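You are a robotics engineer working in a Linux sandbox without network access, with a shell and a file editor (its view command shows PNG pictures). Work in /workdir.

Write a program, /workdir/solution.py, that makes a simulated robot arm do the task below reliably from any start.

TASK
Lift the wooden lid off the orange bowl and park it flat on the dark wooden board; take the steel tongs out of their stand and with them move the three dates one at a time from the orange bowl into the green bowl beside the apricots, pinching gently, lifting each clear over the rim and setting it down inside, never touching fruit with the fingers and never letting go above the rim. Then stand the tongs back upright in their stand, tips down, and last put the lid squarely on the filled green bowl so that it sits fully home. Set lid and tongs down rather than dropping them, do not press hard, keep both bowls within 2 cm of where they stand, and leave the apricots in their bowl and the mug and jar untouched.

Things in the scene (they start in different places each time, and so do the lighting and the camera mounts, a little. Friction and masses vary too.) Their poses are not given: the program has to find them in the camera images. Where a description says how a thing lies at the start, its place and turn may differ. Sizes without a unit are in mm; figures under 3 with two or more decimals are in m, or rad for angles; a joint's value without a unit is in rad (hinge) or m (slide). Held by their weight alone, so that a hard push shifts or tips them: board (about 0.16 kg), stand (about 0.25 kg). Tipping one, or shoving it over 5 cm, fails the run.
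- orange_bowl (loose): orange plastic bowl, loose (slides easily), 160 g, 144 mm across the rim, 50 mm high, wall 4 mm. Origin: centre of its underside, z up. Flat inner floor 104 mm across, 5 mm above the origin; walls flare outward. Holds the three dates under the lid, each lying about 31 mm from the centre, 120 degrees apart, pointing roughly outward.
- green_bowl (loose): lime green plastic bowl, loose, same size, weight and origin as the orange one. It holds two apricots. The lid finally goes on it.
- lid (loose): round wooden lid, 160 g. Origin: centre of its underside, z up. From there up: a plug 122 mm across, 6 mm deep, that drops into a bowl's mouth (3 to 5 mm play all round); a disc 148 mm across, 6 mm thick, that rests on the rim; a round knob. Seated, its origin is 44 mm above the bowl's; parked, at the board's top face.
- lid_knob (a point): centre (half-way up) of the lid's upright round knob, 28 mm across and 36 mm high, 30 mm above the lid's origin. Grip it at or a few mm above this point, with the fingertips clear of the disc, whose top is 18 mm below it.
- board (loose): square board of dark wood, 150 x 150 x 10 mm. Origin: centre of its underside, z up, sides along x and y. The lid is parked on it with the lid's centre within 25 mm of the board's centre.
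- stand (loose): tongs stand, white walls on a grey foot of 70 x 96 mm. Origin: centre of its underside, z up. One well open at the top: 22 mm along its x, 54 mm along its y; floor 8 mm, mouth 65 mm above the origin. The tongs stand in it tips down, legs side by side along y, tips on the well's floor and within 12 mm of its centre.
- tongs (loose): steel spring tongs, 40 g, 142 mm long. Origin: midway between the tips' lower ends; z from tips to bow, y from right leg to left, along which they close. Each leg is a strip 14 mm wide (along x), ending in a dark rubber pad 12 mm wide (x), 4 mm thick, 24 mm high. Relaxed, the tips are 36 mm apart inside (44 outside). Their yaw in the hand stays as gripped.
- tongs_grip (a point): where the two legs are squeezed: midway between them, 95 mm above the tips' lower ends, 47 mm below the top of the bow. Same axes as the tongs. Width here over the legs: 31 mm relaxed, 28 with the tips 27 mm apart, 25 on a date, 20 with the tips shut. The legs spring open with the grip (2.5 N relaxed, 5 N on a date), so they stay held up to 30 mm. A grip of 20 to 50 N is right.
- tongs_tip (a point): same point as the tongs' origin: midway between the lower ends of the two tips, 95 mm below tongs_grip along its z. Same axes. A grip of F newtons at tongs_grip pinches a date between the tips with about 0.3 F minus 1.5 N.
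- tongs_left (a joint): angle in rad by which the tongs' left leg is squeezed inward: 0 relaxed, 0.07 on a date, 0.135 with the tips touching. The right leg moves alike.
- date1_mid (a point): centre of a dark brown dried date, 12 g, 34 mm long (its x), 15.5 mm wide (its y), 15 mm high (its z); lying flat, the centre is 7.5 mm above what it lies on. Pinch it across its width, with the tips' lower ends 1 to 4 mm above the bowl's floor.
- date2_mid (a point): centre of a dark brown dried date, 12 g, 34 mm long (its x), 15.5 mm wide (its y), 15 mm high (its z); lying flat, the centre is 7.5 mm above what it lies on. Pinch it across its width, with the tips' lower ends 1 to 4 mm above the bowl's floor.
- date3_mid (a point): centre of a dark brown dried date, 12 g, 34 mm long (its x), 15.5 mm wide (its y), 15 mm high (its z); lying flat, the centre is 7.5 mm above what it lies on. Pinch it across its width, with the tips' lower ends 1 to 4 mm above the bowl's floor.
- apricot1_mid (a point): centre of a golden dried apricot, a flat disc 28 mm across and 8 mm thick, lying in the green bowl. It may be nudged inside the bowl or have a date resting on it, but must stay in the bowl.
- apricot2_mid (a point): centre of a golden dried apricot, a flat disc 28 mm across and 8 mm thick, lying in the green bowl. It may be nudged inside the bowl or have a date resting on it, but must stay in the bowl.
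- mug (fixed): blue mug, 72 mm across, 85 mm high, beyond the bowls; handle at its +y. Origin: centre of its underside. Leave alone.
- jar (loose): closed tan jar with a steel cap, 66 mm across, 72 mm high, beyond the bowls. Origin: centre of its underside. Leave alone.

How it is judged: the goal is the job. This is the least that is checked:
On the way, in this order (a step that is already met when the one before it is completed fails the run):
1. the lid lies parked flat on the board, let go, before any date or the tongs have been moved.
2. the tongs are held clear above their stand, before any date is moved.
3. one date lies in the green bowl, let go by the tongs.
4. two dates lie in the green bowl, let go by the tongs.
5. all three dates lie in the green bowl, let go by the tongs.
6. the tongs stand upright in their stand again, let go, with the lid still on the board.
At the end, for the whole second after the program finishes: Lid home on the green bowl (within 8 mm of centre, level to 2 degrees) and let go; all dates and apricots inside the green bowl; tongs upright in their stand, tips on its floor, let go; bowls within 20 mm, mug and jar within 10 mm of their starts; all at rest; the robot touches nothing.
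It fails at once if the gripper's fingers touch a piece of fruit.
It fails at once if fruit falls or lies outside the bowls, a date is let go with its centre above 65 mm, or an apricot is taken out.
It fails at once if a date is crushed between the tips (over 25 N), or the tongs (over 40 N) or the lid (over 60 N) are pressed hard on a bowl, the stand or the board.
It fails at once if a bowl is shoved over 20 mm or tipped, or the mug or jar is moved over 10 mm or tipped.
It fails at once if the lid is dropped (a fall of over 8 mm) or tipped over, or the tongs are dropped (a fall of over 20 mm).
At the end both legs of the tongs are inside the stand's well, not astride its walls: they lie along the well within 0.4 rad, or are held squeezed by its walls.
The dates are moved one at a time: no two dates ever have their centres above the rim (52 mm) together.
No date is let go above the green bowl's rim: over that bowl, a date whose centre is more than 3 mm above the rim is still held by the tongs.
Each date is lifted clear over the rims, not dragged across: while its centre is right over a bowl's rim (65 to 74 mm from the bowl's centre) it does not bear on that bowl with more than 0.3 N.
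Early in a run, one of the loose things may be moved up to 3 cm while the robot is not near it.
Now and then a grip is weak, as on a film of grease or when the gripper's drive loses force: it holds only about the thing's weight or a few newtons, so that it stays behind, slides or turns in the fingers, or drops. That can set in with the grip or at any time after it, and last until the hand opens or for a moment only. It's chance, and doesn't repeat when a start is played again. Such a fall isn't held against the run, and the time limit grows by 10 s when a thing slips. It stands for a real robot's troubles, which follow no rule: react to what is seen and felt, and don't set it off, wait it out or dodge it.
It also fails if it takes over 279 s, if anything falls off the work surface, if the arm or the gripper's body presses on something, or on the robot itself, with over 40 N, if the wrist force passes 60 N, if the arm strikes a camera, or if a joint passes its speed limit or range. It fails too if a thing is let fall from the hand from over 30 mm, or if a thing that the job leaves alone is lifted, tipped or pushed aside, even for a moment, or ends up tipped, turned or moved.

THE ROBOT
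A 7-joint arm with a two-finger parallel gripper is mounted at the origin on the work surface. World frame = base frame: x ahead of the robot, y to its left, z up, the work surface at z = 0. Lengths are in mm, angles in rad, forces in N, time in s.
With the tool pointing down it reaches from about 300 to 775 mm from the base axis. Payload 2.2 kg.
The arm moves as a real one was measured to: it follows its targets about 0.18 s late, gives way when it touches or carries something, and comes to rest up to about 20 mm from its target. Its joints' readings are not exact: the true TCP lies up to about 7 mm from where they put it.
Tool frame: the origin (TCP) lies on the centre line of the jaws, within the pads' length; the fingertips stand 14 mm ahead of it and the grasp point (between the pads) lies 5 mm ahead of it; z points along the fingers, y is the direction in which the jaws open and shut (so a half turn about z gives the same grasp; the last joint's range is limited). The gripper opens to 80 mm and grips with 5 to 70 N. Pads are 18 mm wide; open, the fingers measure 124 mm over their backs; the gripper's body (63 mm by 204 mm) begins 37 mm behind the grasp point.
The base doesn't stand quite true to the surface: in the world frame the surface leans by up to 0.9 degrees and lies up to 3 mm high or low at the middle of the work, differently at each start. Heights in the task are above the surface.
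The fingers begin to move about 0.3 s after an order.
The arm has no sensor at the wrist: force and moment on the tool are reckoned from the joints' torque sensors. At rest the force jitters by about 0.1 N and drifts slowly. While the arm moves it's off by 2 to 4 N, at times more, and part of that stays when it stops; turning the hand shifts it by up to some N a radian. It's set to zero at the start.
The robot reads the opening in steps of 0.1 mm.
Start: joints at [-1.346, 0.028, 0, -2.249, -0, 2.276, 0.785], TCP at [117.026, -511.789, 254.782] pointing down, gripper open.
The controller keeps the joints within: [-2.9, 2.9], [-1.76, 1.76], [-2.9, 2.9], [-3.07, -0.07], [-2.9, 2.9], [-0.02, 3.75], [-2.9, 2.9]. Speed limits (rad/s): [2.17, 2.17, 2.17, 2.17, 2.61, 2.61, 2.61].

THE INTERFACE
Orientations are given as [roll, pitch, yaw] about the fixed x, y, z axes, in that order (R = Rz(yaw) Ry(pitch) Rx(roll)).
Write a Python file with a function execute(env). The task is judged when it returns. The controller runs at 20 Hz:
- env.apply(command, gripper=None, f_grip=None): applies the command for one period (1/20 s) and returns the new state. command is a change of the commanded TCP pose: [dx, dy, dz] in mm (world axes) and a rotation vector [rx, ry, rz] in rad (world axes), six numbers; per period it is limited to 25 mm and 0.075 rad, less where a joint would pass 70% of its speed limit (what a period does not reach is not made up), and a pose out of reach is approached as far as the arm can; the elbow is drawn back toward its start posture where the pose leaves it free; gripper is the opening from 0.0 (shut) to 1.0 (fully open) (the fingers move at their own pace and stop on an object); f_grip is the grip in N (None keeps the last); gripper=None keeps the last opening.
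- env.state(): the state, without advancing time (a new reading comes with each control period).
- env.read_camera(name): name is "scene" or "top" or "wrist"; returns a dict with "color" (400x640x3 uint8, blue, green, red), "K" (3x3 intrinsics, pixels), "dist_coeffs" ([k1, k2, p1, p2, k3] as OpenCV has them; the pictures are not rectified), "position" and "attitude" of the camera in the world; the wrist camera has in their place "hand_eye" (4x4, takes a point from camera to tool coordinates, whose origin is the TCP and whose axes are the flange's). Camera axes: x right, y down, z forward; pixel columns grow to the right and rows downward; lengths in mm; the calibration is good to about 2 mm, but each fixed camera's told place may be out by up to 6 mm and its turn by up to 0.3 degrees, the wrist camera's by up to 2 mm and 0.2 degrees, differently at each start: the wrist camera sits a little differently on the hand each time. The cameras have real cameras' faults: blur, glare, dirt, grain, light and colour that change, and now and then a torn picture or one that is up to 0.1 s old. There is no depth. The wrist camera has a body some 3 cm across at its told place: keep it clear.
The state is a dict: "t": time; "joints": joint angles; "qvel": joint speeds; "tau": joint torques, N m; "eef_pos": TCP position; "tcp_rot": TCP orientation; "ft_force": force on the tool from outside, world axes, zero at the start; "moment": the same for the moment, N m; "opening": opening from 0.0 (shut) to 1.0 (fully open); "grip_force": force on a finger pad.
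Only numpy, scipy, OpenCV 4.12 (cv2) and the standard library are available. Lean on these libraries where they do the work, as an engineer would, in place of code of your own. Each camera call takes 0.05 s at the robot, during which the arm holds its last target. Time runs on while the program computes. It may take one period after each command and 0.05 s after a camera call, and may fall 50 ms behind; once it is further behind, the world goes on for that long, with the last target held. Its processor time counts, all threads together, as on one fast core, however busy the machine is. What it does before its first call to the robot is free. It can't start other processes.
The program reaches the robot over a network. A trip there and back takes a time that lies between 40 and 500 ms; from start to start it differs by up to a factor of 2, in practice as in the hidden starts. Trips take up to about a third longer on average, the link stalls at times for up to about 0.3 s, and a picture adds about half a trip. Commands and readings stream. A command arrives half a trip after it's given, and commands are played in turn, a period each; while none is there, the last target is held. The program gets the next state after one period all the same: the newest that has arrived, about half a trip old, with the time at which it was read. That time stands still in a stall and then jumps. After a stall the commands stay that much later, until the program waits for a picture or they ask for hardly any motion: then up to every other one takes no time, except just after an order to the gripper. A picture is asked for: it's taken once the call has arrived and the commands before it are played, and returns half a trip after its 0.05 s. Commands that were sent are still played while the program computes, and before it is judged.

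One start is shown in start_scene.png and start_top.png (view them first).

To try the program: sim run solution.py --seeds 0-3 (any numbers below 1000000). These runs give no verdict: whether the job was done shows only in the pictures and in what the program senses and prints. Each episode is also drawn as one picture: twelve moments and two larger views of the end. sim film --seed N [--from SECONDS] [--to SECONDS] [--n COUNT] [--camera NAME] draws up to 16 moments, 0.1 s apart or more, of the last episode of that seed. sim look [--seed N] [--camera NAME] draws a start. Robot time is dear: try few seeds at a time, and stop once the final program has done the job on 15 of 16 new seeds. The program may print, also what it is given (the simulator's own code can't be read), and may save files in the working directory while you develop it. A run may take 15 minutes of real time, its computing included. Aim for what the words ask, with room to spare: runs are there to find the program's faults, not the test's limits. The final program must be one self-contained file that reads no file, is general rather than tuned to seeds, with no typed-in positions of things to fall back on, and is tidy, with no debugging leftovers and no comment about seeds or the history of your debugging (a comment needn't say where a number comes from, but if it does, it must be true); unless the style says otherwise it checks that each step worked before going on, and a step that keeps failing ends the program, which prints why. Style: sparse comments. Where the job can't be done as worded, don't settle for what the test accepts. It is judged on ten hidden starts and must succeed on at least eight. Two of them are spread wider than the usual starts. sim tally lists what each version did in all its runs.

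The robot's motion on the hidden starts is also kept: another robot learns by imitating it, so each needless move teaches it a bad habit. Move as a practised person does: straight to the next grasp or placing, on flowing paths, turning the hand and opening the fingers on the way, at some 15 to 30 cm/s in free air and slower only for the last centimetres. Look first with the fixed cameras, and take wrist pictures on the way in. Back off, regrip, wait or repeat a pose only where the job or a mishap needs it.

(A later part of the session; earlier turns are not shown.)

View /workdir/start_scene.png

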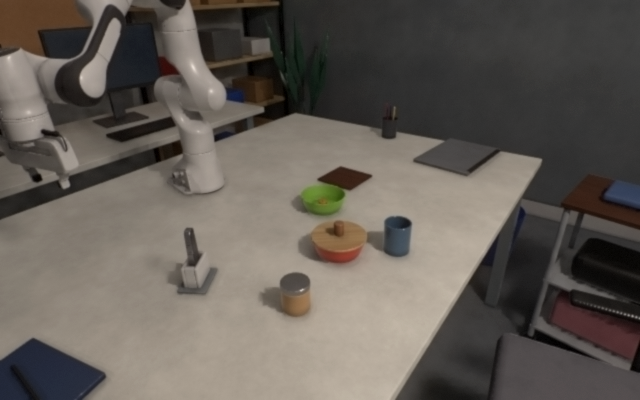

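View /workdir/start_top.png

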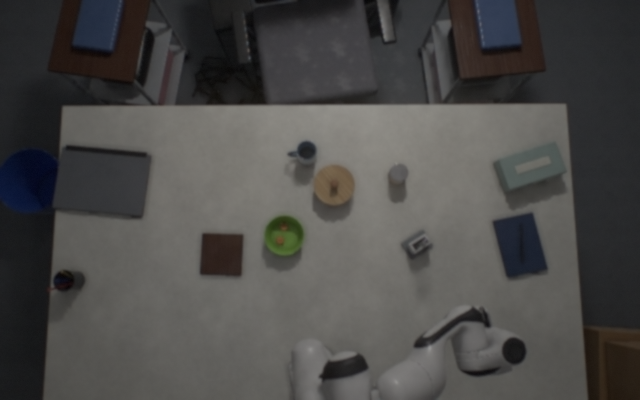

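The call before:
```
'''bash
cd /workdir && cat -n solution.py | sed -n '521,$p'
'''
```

```text
   521	                      line((-7, -0.7, 66), (-7, -0.7, 30), 4)])
   522	HINGE_HEIGHT, HINGE_HALF_WIDTH, PAD_CONTACT = 135.0, 13.36, 6.0
   523	
   524	
   525	def held_tongs(view, on_date=False):
   526	    """Edge model of the tongs in the hand; its pose is the tips' midpoint in the tool frame."""
   527	    def model(tip):
   528	        lever = max(HINGE_HEIGHT - tip[2] + PAD_CONTACT, 8) / HINGE_HEIGHT
   529	        half_gap = np.clip(HINGE_HALF_WIDTH - 4 + (view.opening / 2 - HINGE_HALF_WIDTH) / lever, 0, 18)
   530	        half_gap = 7.5 if on_date else half_gap
   531	        x, out, height = np.moveaxis(LEG, -1, 0)
   532	        y = out + half_gap + 2 + (10 - half_gap) * height / HINGE_HEIGHT
   533	        legs = both_sides(np.stack([x, y, tip[2] - height], -1))
   534	        return view.in_world(legs + (legs[..., 2:] - PAD_CONTACT) / (tip[2] - PAD_CONTACT) * [tip[0], tip[1], 0])
   535	    return model
   536	
   537	
   538	def hide_tongs(view, tip):
   539	    for side, leg in zip((1, -1), np.split(view.in_hand(held_tongs(view)(tip)).reshape(-1, 1, 3), 2)):
   540	        top = box(8, 2, 10, 10) + [0, side * (view.opening / 2 - 1), 0]
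   541	        view.hide(view.in_world(np.vstack([(leg + box(1, 1.3, 0, 1)).reshape(-1, 3), top])))
   542	
   543	
   544	def find_disc(view, image, model, guess, reach):
   545	    _, pose = view.search(image, model, guess, {0: span(reach, 3), 1: span(reach, 3), 2: span(7, 7)}, 4, 0.2)
   546	    share, pose = view.fit(image, model, pose, [10, 10, 10], (12, 6, 3), 0.1)
   547	    return pose if share > 0.55 else None
   548	
   549	
   550	def find_fallen_lid(view, guess):
   551	    """Pose and slope of a lid that may lie on something, or lean on it."""
   552	    def leaning(pose):
   553	        return LID(np.zeros(3)) @ rotation([-pose[4], pose[3], 0]) + pose[:3]
   554	
   555	    wood = np.minimum(view.red, np.maximum(view.image[..., 1] - view.image[..., 0], 0) * 2)
   556	    fits = []
   557	    for height in (0, 15, 30, 45, 60):
   558	        _, pose = view.search(wood, LID, guess + [0, 0, height], {0: span(120, 5), 1: span(120, 5), 2: [0]}, 5, 0.2)
   559	        fits.append(view.fit(wood, leaning, np.r_[pose, 0, 0], [10, 10, 10, 0.1, 0.1], (16, 10, 6, 3), 0.08))
   560	    share, pose = max(fits, key=lambda found: found[0])
   561	    return (pose[:3], pose[3:]) if share > 0.5 else None
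   562	
   563	
   564	def find_stand(view, guess, reach, height_doubt=8.0):
   565	    grid = {0: span(reach, 2), 1: span(reach, 2), 3: span(0.07 + reach / 200, 0.07)}
   566	    _, pose = view.search(view.shade, STAND, guess, grid, 2.5, 0.3)
   567	    share, pose = view.fit(view.grey, stand_mouth, np.r_[pose, 0], [10, 10, height_doubt, 0.2, 0.1], (6, 4, 3), 0.08)
   568	    return pose[:4] if share > 0.45 else None
   569	
   570	
   571	def find_standing_tongs(view, stand):
   572	    grid = {0: span(16, 1), 1: span(12, 1), 3: span(0.21, 0.07)}
   573	    _, pose = view.search(view.shade, BOW, stand + [0, 0, 8, 0], grid, 1.5, 0.3)
   574	    share, pose = view.fit(view.grey, BOW, pose, [10, 10, 0.01, 0.1], (5, 3, 3), 0.15)
   575	    x, y, _ = yawed((pose - stand)[:3], -stand[3])
   576	    return pose if share > 0.4 and abs(x) < 15 and abs(y) < 9 else None
   577	
   578	
   579	def find_dates(view, bowl, colour, count):
   580	    """Dates in a bowl: unlike shadows, they lack the bowl's colour."""
   581	    rich = blur(colour, 0.8) / (blur(view.image.max(2), 0.8) + 0.05)
   582	    usual = np.median(sample(rich, view.project(circle(45, 10) + bowl)))
   583	    found = view.ovals(np.clip(1 - rich / usual, -0.1, 0.8), bowl + [0, 0, 12.5], 46, 17, 7.75, count)
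   584	    return [pose for pose, score in found if score > 0.17]
   585	
   586	
   587	def find_stray_date(view, centre, reach):
   588	    """A date on the table: it is darker than any shadow."""
   589	    (pose, score), = view.ovals(np.clip(-view.shade - 0.4, 0, 2), centre + [0, 0, 7.5], reach, 17, 7.75, 1)
   590	    return pose if score > 0.22 else None
   591	
   592	
   593	def find_apricots(view, bowl):
   594	    _, g, r = cv2.split(blur(view.image, 0.7))
   595	    found = view.ovals((r - g) / (r + g + 0.1), bowl + [0, 0, 13], 42, 14, 14, 2)
   596	    return [(pose[:2] - bowl[:2], score) for pose, score in found]
   597	
   598	
   599	def match_stand(view, start):
   600	    """Correlates a drawing of the stand, at every turn, with the overhead picture around a start point."""
   601	    blocks = np.array([box(35, 48, 0, 8), box(19, 35, 8, 65), box(19, 35, 65, 65), box(11, 27, 65, 65), box(7, 13, 140, 150)])
   602	    corner = np.round(view.project(start + [0, 0, 40])) - 19
   603	    around = cv2.getRectSubPix(view.grey, (54, 54), tuple(corner + 18.5))
   604	    best = (-1, None)
   605	    for yaw in np.arange(16) * np.pi / 16:
   606	        drawing = np.ones((76, 76), np.float32)
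   607	        for pixels, tone in zip((view.project(yawed(blocks, yaw) + start) - corner) * 2, (0.5, 0.65, 1.15, 0.3, 0.5)):
   608	            cv2.fillConvexPoly(drawing, cv2.convexHull(np.round(pixels).astype(np.int32)), tone)
   609	        pair = around, blur(drawing, 2)[::2, ::2].copy()
   610	        details = [blur(image, 0.8) - blur(image, 2) for image in pair]
   611	        _, score, _, at = cv2.minMaxLoc(sum(cv2.matchTemplate(*p, cv2.TM_CCOEFF_NORMED) for p in (pair, details)) / 2)
   612	        if score > best[0]:
   613	            best = score, np.r_[view.ground(view.project(start) + at - 8, 0), yaw]
   614	    return best
   615	
   616	
   617	class Overview:
   618	    """The overhead picture as an evenly lit map of the work area, in which things are found one by one."""
   619	
   620	    STEP, HEIGHT = 6.0, 45.0
   621	
   622	    def __init__(self, view, hand):
   623	        self.view = view
   624	        self.x, self.y = np.meshgrid(np.arange(60, 930, self.STEP), np.arange(-780, 780, self.STEP), indexing="ij")
   625	        self.uv = view.project(np.stack([self.x, self.y, np.full(self.x.shape, self.HEIGHT)], -1))
   626	        plan = sample(blur(view.image, 0.7), self.uv)
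   627	        coarse = np.clip(cv2.resize(plan, None, fx=1 / 3, fy=1 / 3, interpolation=cv2.INTER_AREA) * 120, 0, 255)
   628	        plan *= 120 / (cv2.resize(cv2.medianBlur(np.uint8(coarse), 25), self.x.shape[::-1]) + np.float32(1))
   629	        self.b, self.g, self.r = cv2.split(plan)
   630	        self.grey = plan.mean(2)
   631	        arm = np.array([[*hand[:2] * s, z] for s in np.linspace(0, 1, 12) for z in hand[2] + np.array([50, 200, 350])])
   632	        radius = np.hypot(self.x, self.y)
   633	        self.unclaimed = np.ones(radius.shape, bool)
   634	        self.in_reach = (radius > 290) & (radius < 790) & (np.abs(np.arctan2(self.y, self.x)) < 1.25)
   635	        self.in_reach &= cdist(self.uv.reshape(-1, 2), view.project(arm)).min(1).reshape(radius.shape) > 25
   636	
   637	    def blobs(self, image, inner, outer, z, count, where=None):
   638	        """Places on the table, and scores, of the discs at height z that are brightest against their surround."""
   639	        radii = np.hypot(*np.meshgrid(span(120, self.STEP), span(120, self.STEP)))
   640	        core, ring = radii < inner, (radii > outer) & (radii < outer + 16)
   641	        score = cv2.filter2D(image, -1, np.float32(core / core.sum() - ring / ring.sum()))
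   642	        score[~(self.in_reach & self.unclaimed if where is None else where)] = -9
   643	        for _ in range(count):
   644	            n = np.unravel_index(score.argmax(), score.shape)
   645	            yield score[n], self.view.ground(self.uv[n], z) * [1, 1, 0]
   646	            score[np.hypot(self.x - self.x[n], self.y - self.y[n]) < 60] = -9
   647	
   648	    def claim(self, name, found, least, radius):
   649	        score, pose = max(found, key=lambda item: item[0])
   650	        if score < least:
   651	            raise Failed(f"the {name} is not seen from above")
   652	        self.unclaimed &= np.hypot(self.x - pose[0], self.y - pose[1]) > radius
   653	        return pose
   654	
   655	    def green_bowl(self):
   656	        lime = self.g - (self.r + self.b) / 2 - np.abs(self.r - self.b) / 4
   657	        pose = self.claim("green bowl", self.blobs(lime, 70, 72, 45, 1), 0.03, 100)
   658	        return self.view.fit(self.view.green, RIM, pose, [5, 5, 0.01], (3, 3), 0.1)[1]
   659	
   660	    def board(self):
   661	        grid = {0: span(15, 3), 1: span(15, 3), 3: span(0.75, 0.11)}
   662	        return self.claim("board", (self.view.search(self.view.shade, BOARD, np.r_[at, 0], grid, 0.8, 0.12)
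   663	                                    for _, at in self.blobs(-self.grey, 72, 100, 10, 4)), 0.45, 100)
   664	
   665	    def lid(self):
   666	        return self.claim("lid", self.blobs(self.r - self.b, 72, 76, 56, 1), 0.06, 100)
   667	
   668	    def stand(self):
   669	        detail = np.abs(self.grey - blur(self.grey, 1.5))
   670	        return self.claim("stand", (match_stand(self.view, at) for _, at in self.blobs(detail, 42, 65, 45, 4)), 0.5, 80)
   671	
   672	    def mug(self):
   673	        beyond = self.unclaimed & (self.x > 400) & (np.abs(self.y) < 450)
   674	        dark_blue = 2 * np.maximum(self.b - self.r, 0) - self.grey + blur(self.grey, 8)
   675	        return self.claim("mug", self.blobs(dark_blue, 36, 44, 60, 1, beyond), 0, 65)
   676	
   677	
   678	# ----------------------------------------------------------------------------------------------- planning
   679	
   680	YAW_RANGE = (-1.7, 3.1)
   681	DATE_DISCS = np.array([[-9, 0, 0], [0, 0, 0], [9, 0, 0.0]])
   682	TIP_DISCS = np.array([[x, y, 0.0] for x in (-3, 3) for y in (-13, 13)])
   683	
   684	
   685	def hand_yaws(pose, pos, yaws=None):
   686	    """The hand's yaws at pos that are in the last joint's range, those needing the least turn first."""
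   687	    base = azimuth(pos)
   688	    turns = span(3.1, 0.1) if yaws is None else np.add.outer(wrap(yaws - base), [-2 * np.pi, 0, 2 * np.pi]).ravel()
   689	    turns = turns[(turns > YAW_RANGE[0]) & (turns < YAW_RANGE[1])]
   690	    return base + turns[np.argsort(np.abs(turns - 0.8 * (pose[3] - azimuth(pose))))]
   691	
   692	
   693	def jaw_yaw(pose, pos, yaw):
   694	    return hand_yaws(pose, pos, np.array([yaw, yaw + np.pi]))[0]
   695	
   696	
   697	def roomy_yaw(pose, pos, yaws, obstacles):
   698	    """A yaw at pos that keeps the gripper's body and the camera away from upright (position, radius) obstacles."""
   699	    def room(yaw):
   700	        gaps = [35.0]
   701	        for at, radius in obstacles:
   702	            x, y, _ = yawed(at[:3] - pos[:3], -yaw)
   703	            body = np.hypot(max(abs(x) - 32, 0), max(abs(y) - 102, 0))
   704	            gaps.append(min(body, np.hypot(x - 74, y) - 20, np.hypot(x + 25, y) - 74) - radius)
   705	        return min(gaps)
   706	
   707	    return max(hand_yaws(pose, pos, yaws), key=lambda yaw: room(yaw) // 4)
   708	
   709	
   710	def free_spot(apricots, dates, count, effort):
   711	    """Place [x, y, yaw] about the bowl's centre for a date, that leaves room for count - 1 more."""
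   712	    rings = [(0, 1), (12, 6), (22, 12), (31, 24)]
   713	    spots = np.array([[r * np.cos(a), r * np.sin(a), yaw] for r, n in rings for a in np.arange(n) * 2 * np.pi / n
   714	                      for yaw in np.arange(12) * np.pi / 12])
   715	
   716	    def discs(poses, shape):
   717	        c, s = np.cos(poses[:, 2:]), np.sin(poses[:, 2:])
   718	        return poses[:, None, :2] + np.stack([c * shape[:, 0] - s * shape[:, 1], s * shape[:, 0] + c * shape[:, 1]], -1)
   719	
   720	    radii = np.repeat([8, 3.5], [len(DATE_DISCS), len(TIP_DISCS)])
   721	    parts = discs(spots, np.vstack([DATE_DISCS, TIP_DISCS]))
   722	    lying = discs(np.array(dates).reshape(-1, 3), DATE_DISCS).reshape(-1, 2)
   723	    room = (54 - np.linalg.norm(parts, axis=-1) - radii).min(1)
   724	    for points, radius in ((np.array(apricots), 14), (lying, 8)):
   725	        gaps = np.linalg.norm(parts[:, :, None] - points, axis=-1) - radii[:, None] - radius
   726	        room = np.minimum(room, gaps.min((1, 2), initial=9))
   727	    keep = room >= min(0, np.quantile(room, 0.9))
   728	    spots, parts, room = spots[keep], parts[keep], room[keep]
   729	    apart = cdist(parts.reshape(-1, 2), parts[:, :3].reshape(-1, 2)).reshape(len(spots), -1, len(spots), 3)
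   730	    apart = (apart.min(3) - radii[:, None] - 8).min(1)
   731	    apart = np.minimum(apart, apart.T)
   732	    for margin in (4, 3, 2, 1, 0, -3, -np.inf):
   733	        fits = room >= margin
   734	        pairs = np.float32((apart >= margin) & fits & fits[:, None])
   735	        fits = [fits, pairs.any(1), (pairs @ pairs * pairs).any(1)][count - 1]
   736	        if fits.any():
   737	            return min(spots[fits], key=effort)
   738	
   739	
   740	# ---------------------------------------------------------------------------------------------------- job
   741	
   742	FINGERTIPS = np.array([0, 0, 14.0])
   743	HAND_OPEN, HAND_RADIUS = 52.0, 75.0
   744	LID_IN_HAND, LID_WEIGHT, LID_GRIP, LID_SEAT = 38.0, 1.6, 50.0, np.array([0, 0, 44])
   745	# The tongs are gripped a little above their grip point, so that the bow clears the gripper's body.
   746	TONGS_IN_HAND, TONGS_WEIGHT, TONGS_GRIP = 113.5, 0.4, 32.0
   747	TONGS_WIDE, TONGS_NARROW, ON_DATE = 28.7, 27.5, (24.2, 27.0)
   748	WELL_FLOOR, BOWL_FLOOR, PINCH_HEIGHT = 8.0, 5.0, 3.0
   749	OVER_THINGS, OVER_TONGS = 98.0, 168.0
   750	TRIES = 4
   751	
   752	
   753	class Job:
   754	    def __init__(self, env):
   755	        self.arm = Arm(env)
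   756	        self.arm.work_with(FINGERTIPS)
   757	        self.tongs_in_stand, self.tips_seen, self.tongs_shifted = True, False, False
   758	        self.dates_left, self.dates_placed = [], []
   759	        self.date_lost_at, self.stray_date, self.pinch_height = None, None, None
   760	        self.lid_seen, self.regrip_yaws = False, None
   761	
   762	    def run(self):
   763	        self.survey()
   764	        self.move_lid(self.park_lid)
   765	        self.move_dates()
   766	        self.move_lid(self.close_bowl)
   767	
   768	    def note(self, text):
   769	        print(f"{self.arm.state['t']:5.1f} s  {text}")
   770	
   771	    def see(self, what, find):
   772	        """Looks with the wrist camera until find() gives a result, changing the viewpoint a little each time."""
   773	        for attempt in range(TRIES):
   774	            if attempt:
   775	                self.note(f"{what} not recognised, looking again")
   776	                back = yawed(np.array([-8, 0, 8]), self.arm.pose[3])
   777	                self.arm.travel(self.arm.pose + np.r_[back, 0], 0)
   778	            found = find(self.arm.look())
   779	            if found is not None:
   780	                return found
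   781	        raise Failed(f"cannot find {what}")
   782	
   783	    def survey(self):
   784	        for attempt in range(TRIES):
< truncated lines 265-373 >
...s way")
   894	        self.board[2] = self.lid[2] - 10
   895	        self.release(36)
   896	        self.note("lid parked")
   897	        return True
   898	
   899	    def close_bowl(self):
   900	        def find(view):
   901	            self.measure_lid(view)
   902	            _, pose = view.search(view.green, RIM, self.green, {0: span(18, 1), 1: span(18, 1), 2: [0]}, 2.5, 0.2)
   903	            share, pose = view.fit(view.green, RIM, pose, [3, 3, 0.3], (6, 3), 0.1)
   904	            return pose if share > 0.5 else None
   905	
   906	        arm = self.arm
   907	        for _ in range(TRIES):
   908	            yaw = self.hover_with_lid(self.green)
   909	            self.green = self.see("the green bowl", find)
   910	            seat = self.green + LID_SEAT
   911	            if arm.set_down(np.r_[seat, yaw], 20, doubt=3.5) < 3.5:
   912	                break
   913	            self.note("the lid is not home")
   914	            arm.touching = False
   915	        else:
   916	            raise Failed("the lid does not go home")
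   917	        self.release(36)
   918	        arm.travel(arm.pose + [0, 0, 85, 0], 0)
   919	        self.lid = self.see("the lid", lambda view: find_disc(view, view.red, LID, seat, 18))
   920	        off_centre = np.linalg.norm((self.lid - seat)[:2])
   921	        self.note(f"lid on the green bowl, {off_centre:.1f} mm from where it was aimed")
   922	        return off_centre < 7 and self.lid[2] - seat[2] < 4
   923	
   924	    # The tongs
   925	
   926	    def holding_tongs(self):
   927	        return self.arm.state["grip_force"] > 0.8 and self.arm.opening > 18
   928	
   929	    def holding_date(self):
   930	        return ON_DATE[0] < self.arm.opening < ON_DATE[1] and self.holding_tongs()
   931	
   932	    def squeeze(self):
   933	        arm = self.arm
   934	        arm.fingers(0, TONGS_GRIP)
   935	        return arm.wait_for(lambda: arm.opening < ON_DATE[1] and arm.fingers_stopped(), 40)
   936	
   937	    def relax(self):
   938	        arm = self.arm
   939	        arm.fingers(TONGS_WIDE, TONGS_GRIP)
   940	        arm.wait_for(lambda: arm.opening > TONGS_WIDE - 0.5 and arm.fingers_stopped(), 30)
   941	
   942	    def take_tongs(self):
   943	        def find(view):
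   944	            stand = find_stand(view, self.stand, 44)
   945	            tongs = None if stand is None else find_standing_tongs(view, stand)
   946	            return None if tongs is None else (stand, tongs)
   947	
   948	        arm = self.arm
   949	        self.stand[3] = jaw_yaw(arm.pose, self.stand, self.stand[3])
   950	        self.travel(self.stand + [0, 0, 205, 0], HAND_RADIUS, 4)
   951	        self.stand, tongs = self.see("the tongs in their stand", find)
   952	        arm.work_with([0, 0, TONGS_IN_HAND])
   953	        arm.lower(tongs, 45, grip=(TONGS_WIDE, TONGS_GRIP))
   954	        arm.hold(3)
   955	        stand = find_stand(arm.look(), self.stand, 6)
   956	        if stand is not None and abs(stand[2] - self.stand[2]) < 5:
   957	            self.stand = stand
   958	        if not arm.wait_for(lambda: self.holding_tongs() and arm.fingers_stopped(), 40):
   959	            raise Slipped(tongs[:3])
   960	        arm.work_with([0, 0, tool_pose(arm.state)[0][2] - self.stand[2] - WELL_FLOOR])
   961	        arm.held, arm.load = self.holding_tongs, TONGS_WEIGHT
   962	        self.tongs_in_stand = self.tips_seen = self.tongs_shifted = False
   963	        self.note("tongs gripped")
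   964	
   965	    def measure_tips(self, view):
   966	        """Updates where the tips are in the hand, and blanks the tongs out of the view."""
   967	        tip, on_date = self.arm.point, self.pinch_height is not None
   968	        model, leeway = held_tongs(view, on_date), 2.4 if self.tips_seen else 4.8
   969	        near, start = view.search(view.shade, model, tip, {0: span(leeway, 0.6), 1: span(4.8, 0.6), 2: [0]}, 1.2, 0.4)
   970	        far, moved = view.search(view.shade, model, tip, {0: span(24, 0.6), 1: span(18, 0.6), 2: [0]}, 1.2, 0.4)
   971	        shifted = far > max(0.42, near + 0.08)
   972	        share, fitted = view.fit(view.shade, model, moved if shifted else start, [3, 3, 0.01], (3, 3), 0.25)
   973	        if share > 0.55 and (shifted or not on_date):
   974	            self.arm.work_with(fitted)
   975	            self.tips_seen = True
   976	            if shifted:
   977	                self.note("the tongs have shifted in the hand")
   978	                self.tongs_shifted = True
   979	        hide_tongs(view, self.arm.point)
   980	
   981	    def return_tongs(self):
   982	        def find(view):
   983	            self.measure_tips(view)
   984	            return find_stand(view, self.stand, 12, 0.3)
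   985	
   986	        arm = self.arm
   987	        self.stand[3] = jaw_yaw(arm.pose, self.stand, self.stand[3])
   988	        for _ in range(TRIES):
   989	            self.travel(self.stand + [0, 0, OVER_THINGS + 2, 0], 25, 12)
   990	            self.stand = self.see("the stand", find)
   991	            rest = arm.set_down(self.stand + [0, 0, WELL_FLOOR, 0], 68)
   992	            if rest < (22 if self.tongs_shifted else 8):
   993	                break
   994	            self.note("the tongs are not on the well's floor")
   995	            arm.touching = False
   996	        else:
   997	            raise Failed("the tongs do not go into their stand")
   998	        self.release(40)
   999	        self.tongs_in_stand = True
  1000	        self.note("tongs in their stand")
  1001	
  1002	    # The dates
  1003	
  1004	    def move_dates(self):
  1005	        mishaps = 0
  1006	        while mishaps <= 2 * TRIES:
  1007	            try:
  1008	                if self.tongs_in_stand:
  1009	                    self.take_tongs()
  1010	                elif len(self.dates_placed) == 3:
  1011	                    return self.return_tongs()
  1012	                elif self.tongs_shifted:
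  1013	                    self.return_tongs()
  1014	                elif self.date_lost_at is not None:
  1015	                    self.find_lost_date()
  1016	                elif self.pick_date():
  1017	                    self.place_date()
  1018	                else:
  1019	                    mishaps += 1
  1020	            except Slipped as slip:
  1021	                mishaps += 1
  1022	                self.recover(slip.place)
  1023	        raise Failed("the grip keeps failing")
  1024	
  1025	    def recover(self, lost_at):
  1026	        arm = self.arm
  1027	        arm.held, weak = None, arm.opening > ON_DATE[1]
  1028	        if self.pinch_height is not None:
  1029	            self.date_lost_at, self.pinch_height = lost_at, None
  1030	        self.relax()
  1031	        if self.holding_tongs():
  1032	            self.note("the date is not in the tongs")
  1033	            arm.held = self.holding_tongs
  1034	            self.tongs_shifted |= weak
  1035	        else:
  1036	            self.note("the tongs slipped")
  1037	            self.release(0)
  1038	            self.tongs_in_stand = True
  1039	
  1040	    def hover_with_tongs(self, aim, yaw, height=66):
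  1041	        self.arm.fingers(TONGS_WIDE, TONGS_GRIP)
  1042	        leaving_stand = np.linalg.norm((self.arm.pose - self.stand)[:2]) < 30
  1043	        self.travel(np.r_[aim[:2], aim[2] + height, yaw], 25, 3 if leaving_stand else 12)
  1044	
  1045	    def hover_over_bowl(self, bowl):
  1046	        """Stops short of a bowl's centre, where the tongs hide none of its floor."""
  1047	        yaw = hand_yaws(self.arm.pose, bowl)[0]
  1048	        self.hover_with_tongs(bowl + yawed(np.array([-18, 0, 0]), yaw), yaw)
  1049	
  1050	    def dates_in_orange(self, view):
  1051	        self.measure_tips(view)
  1052	        bowl = find_disc(view, view.red, RIM, self.orange, 24)
  1053	        if bowl is None:
  1054	            return None
  1055	        self.orange = bowl
  1056	        return find_dates(view, bowl, view.red, 3 - len(self.dates_placed))
  1057	
  1058	    def dates_in_green(self, view):
  1059	        self.measure_tips(view)
  1060	        bowl = find_disc(view, view.green, RIM, self.green, 45)
  1061	        if bowl is None:
  1062	            return None
  1063	        self.green = bowl
  1064	        for at, _ in find_apricots(view, bowl):
  1065	            view.hide(circle(15, 11) + bowl + [*at, 0])
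  1066	        return find_dates(view, bowl, view.green, len(self.dates_placed) + 1)
  1067	
  1068	    def find_lost_date(self):
  1069	        def in_orange():
  1070	            self.hover_over_bowl(self.orange)
  1071	            self.dates_left = self.see("the orange bowl", self.dates_in_orange)
  1072	            return len(self.dates_left) + len(self.dates_placed) == 3
  1073	
  1074	        def in_green():
  1075	            self.hover_over_bowl(self.green)
  1076	            dates = self.see("the green bowl", self.dates_in_green)
  1077	            if len(dates) <= len(self.dates_placed):
  1078	                return False
  1079	            self.dates_placed = [np.r_[date[:2] - self.green[:2], date[3]] for date in dates]
  1080	            return True
  1081	
  1082	        def on_table():
  1083	            yaw = hand_yaws(self.arm.pose, below)[0]
  1084	            self.hover_with_tongs(below + yawed(np.array([-30, 0, 0]), yaw), yaw, 190)
  1085	            self.stray_date = self.stray_in(self.arm.look(), below, 150)
  1086	            return self.stray_date is not None
  1087	
  1088	        below = np.r_[self.date_lost_at[:2], self.table_height(self.date_lost_at)]
  1089	        places = [(np.linalg.norm(below - self.orange), in_orange), (np.linalg.norm(below - self.green), in_green),
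  1090	                  (75, on_table)]
  1091	        if not any(search() for _, search in sorted(places, key=lambda place: place[0])):
  1092	            raise Failed("cannot find the date that slipped")
  1093	        self.date_lost_at = None
  1094	
  1095	    def stray_in(self, view, centre, reach):
  1096	        hide_tongs(view, self.arm.point)
  1097	        for thing, radius, height in ((self.orange, 73, 50), (self.green, 73, 50), (self.mug, 50, 85)):
  1098	            view.hide(np.vstack([circle(radius - 15, 0), circle(radius, height)]) + thing)
  1099	        for thing, shape in ((self.board, box(80, 80, 0, 25)), (self.stand, box(37, 50, 0, 65))):
  1100	            view.hide(yawed(shape, thing[3]) + thing[:3])
  1101	        return find_stray_date(view, centre, reach)
  1102	
  1103	    def pick_date(self):
  1104	        def turn_to(date):
  1105	            return abs(jaw_yaw(arm.pose, date, date[3]) - arm.pose[3])
  1106	
  1107	        def hover_over(date):
  1108	            self.hover_with_tongs(date, jaw_yaw(arm.pose, date, date[3]), 54)
  1109	
  1110	        def find_stray(view):
  1111	            self.measure_tips(view)
  1112	            return self.stray_in(view, self.stray_date[:3] - [0, 0, 7.5], 25)
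  1113	
  1114	        arm = self.arm
  1115	        if self.stray_date is not None:
  1116	            hover_over(self.stray_date)
  1117	            date = self.see("the fallen date", find_stray)
  1118	            tips = yawed(np.array([[0, -20, 0], [0, 20, 0]]), date[3]) + date[:3]
  1119	            if cdist(tips[:, :2], [self.orange[:2], self.green[:2]]).min() < 78:
  1120	                raise Failed("the fallen date lies too close to a bowl for the tongs")
  1121	        else:
  1122	            if self.dates_left:
  1123	                hover_over(min(self.dates_left, key=turn_to))
  1124	            else:
  1125	                self.hover_over_bowl(self.orange)
  1126	            self.dates_left = self.see("the dates", lambda view: self.dates_in_orange(view) or None)
  1127	            self.dates_left.sort(key=lambda date: np.linalg.norm((date - arm.pose)[:2]) + 40 * turn_to(date))
  1128	            date = self.dates_left.pop(0)
  1129	        if self.tongs_shifted:
  1130	            return False
  1131	        floor = date[2] - 7.5
  1132	        goal = np.r_[date[:2], floor + PINCH_HEIGHT, jaw_yaw(arm.pose, date, date[3])]
  1133	        arm.lower(goal, 22)
  1134	        arrived = arm.wait_for(lambda: np.linalg.norm(arm.where() - goal[:3]) < 2, 30)
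  1135	        if not (arrived and self.squeeze() and self.holding_date()):
  1136	            self.dates_left = []
  1137	            raise Slipped(goal[:3])
  1138	        self.pinch_height, self.stray_date = arm.where()[2] - floor, None
  1139	        arm.held = self.holding_date
  1140	        self.note("date pinched")
  1141	        return True
  1142	
  1143	    def choose_spot(self, yaw, stay_near):
  1144	        def effort(spot):
  1145	            way = np.linalg.norm(self.green[:2] + spot[:2] - self.arm.pose[:2])
  1146	            return stay_near * way + 40 * abs(wrap(spot[2] - yaw, np.pi))
  1147	
  1148	        spot = free_spot(self.apricots, self.dates_placed, 3 - len(self.dates_placed), effort)
  1149	        return spot, np.r_[self.green + [*spot[:2], BOWL_FLOOR], jaw_yaw(self.arm.pose, self.green, spot[2])]
  1150	
  1151	    def place_date(self):
  1152	        def find(view):
  1153	            self.measure_tips(view)
  1154	            view.hide(view.in_world(box(19, 9, -12, 2) + arm.point))
  1155	            bowl = find_disc(view, view.green, RIM, self.green, 45)
  1156	            if bowl is not None and not self.dates_placed:
  1157	                for at, score in find_apricots(view, bowl):
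  1158	                    if score > 0.2:
  1159	                        self.apricots[cdist([at], self.apricots).argmin()] = at
  1160	            return bowl
  1161	
  1162	        arm = self.arm
  1163	        _, goal = self.choose_spot(hand_yaws(arm.pose, self.green)[0], False)
  1164	        self.travel(goal + [0, 0, 68, 0], 25, 12)
  1165	        self.green = self.see("the green bowl", find)
  1166	        spot, goal = self.choose_spot(arm.pose[3], True)
  1167	        for _ in range(TRIES):
  1168	            rest = arm.set_down(goal + [0, 0, self.pinch_height, 0], 25, 9 if self.tongs_shifted else 4.5)
  1169	            if rest < 25:
  1170	                break
  1171	            arm.touching = False
  1172	            arm.travel(arm.pose + [0, 0, 50, 0], 0)
  1173	            self.green = self.see("the green bowl", find)
  1174	            spot, goal = self.choose_spot(arm.pose[3], False)
  1175	        else:
  1176	            raise Failed("the date does not reach the green bowl's floor")
  1177	        arm.let_go(TONGS_NARROW, TONGS_NARROW - 0.4)
  1178	        arm.held, arm.load, self.pinch_height = self.holding_tongs, TONGS_WEIGHT, None
  1179	        self.dates_placed.append(spot)
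  1180	        self.note(f"date {len(self.dates_placed)} set down")
  1181	
  1182	
  1183	def execute(env):
  1184	    cv2.setNumThreads(1)
  1185	    try:
  1186	        Job(env).run()
  1187	        print("done")
  1188	    except Failed as reason:
  1189	        print("stopped:", reason)
```

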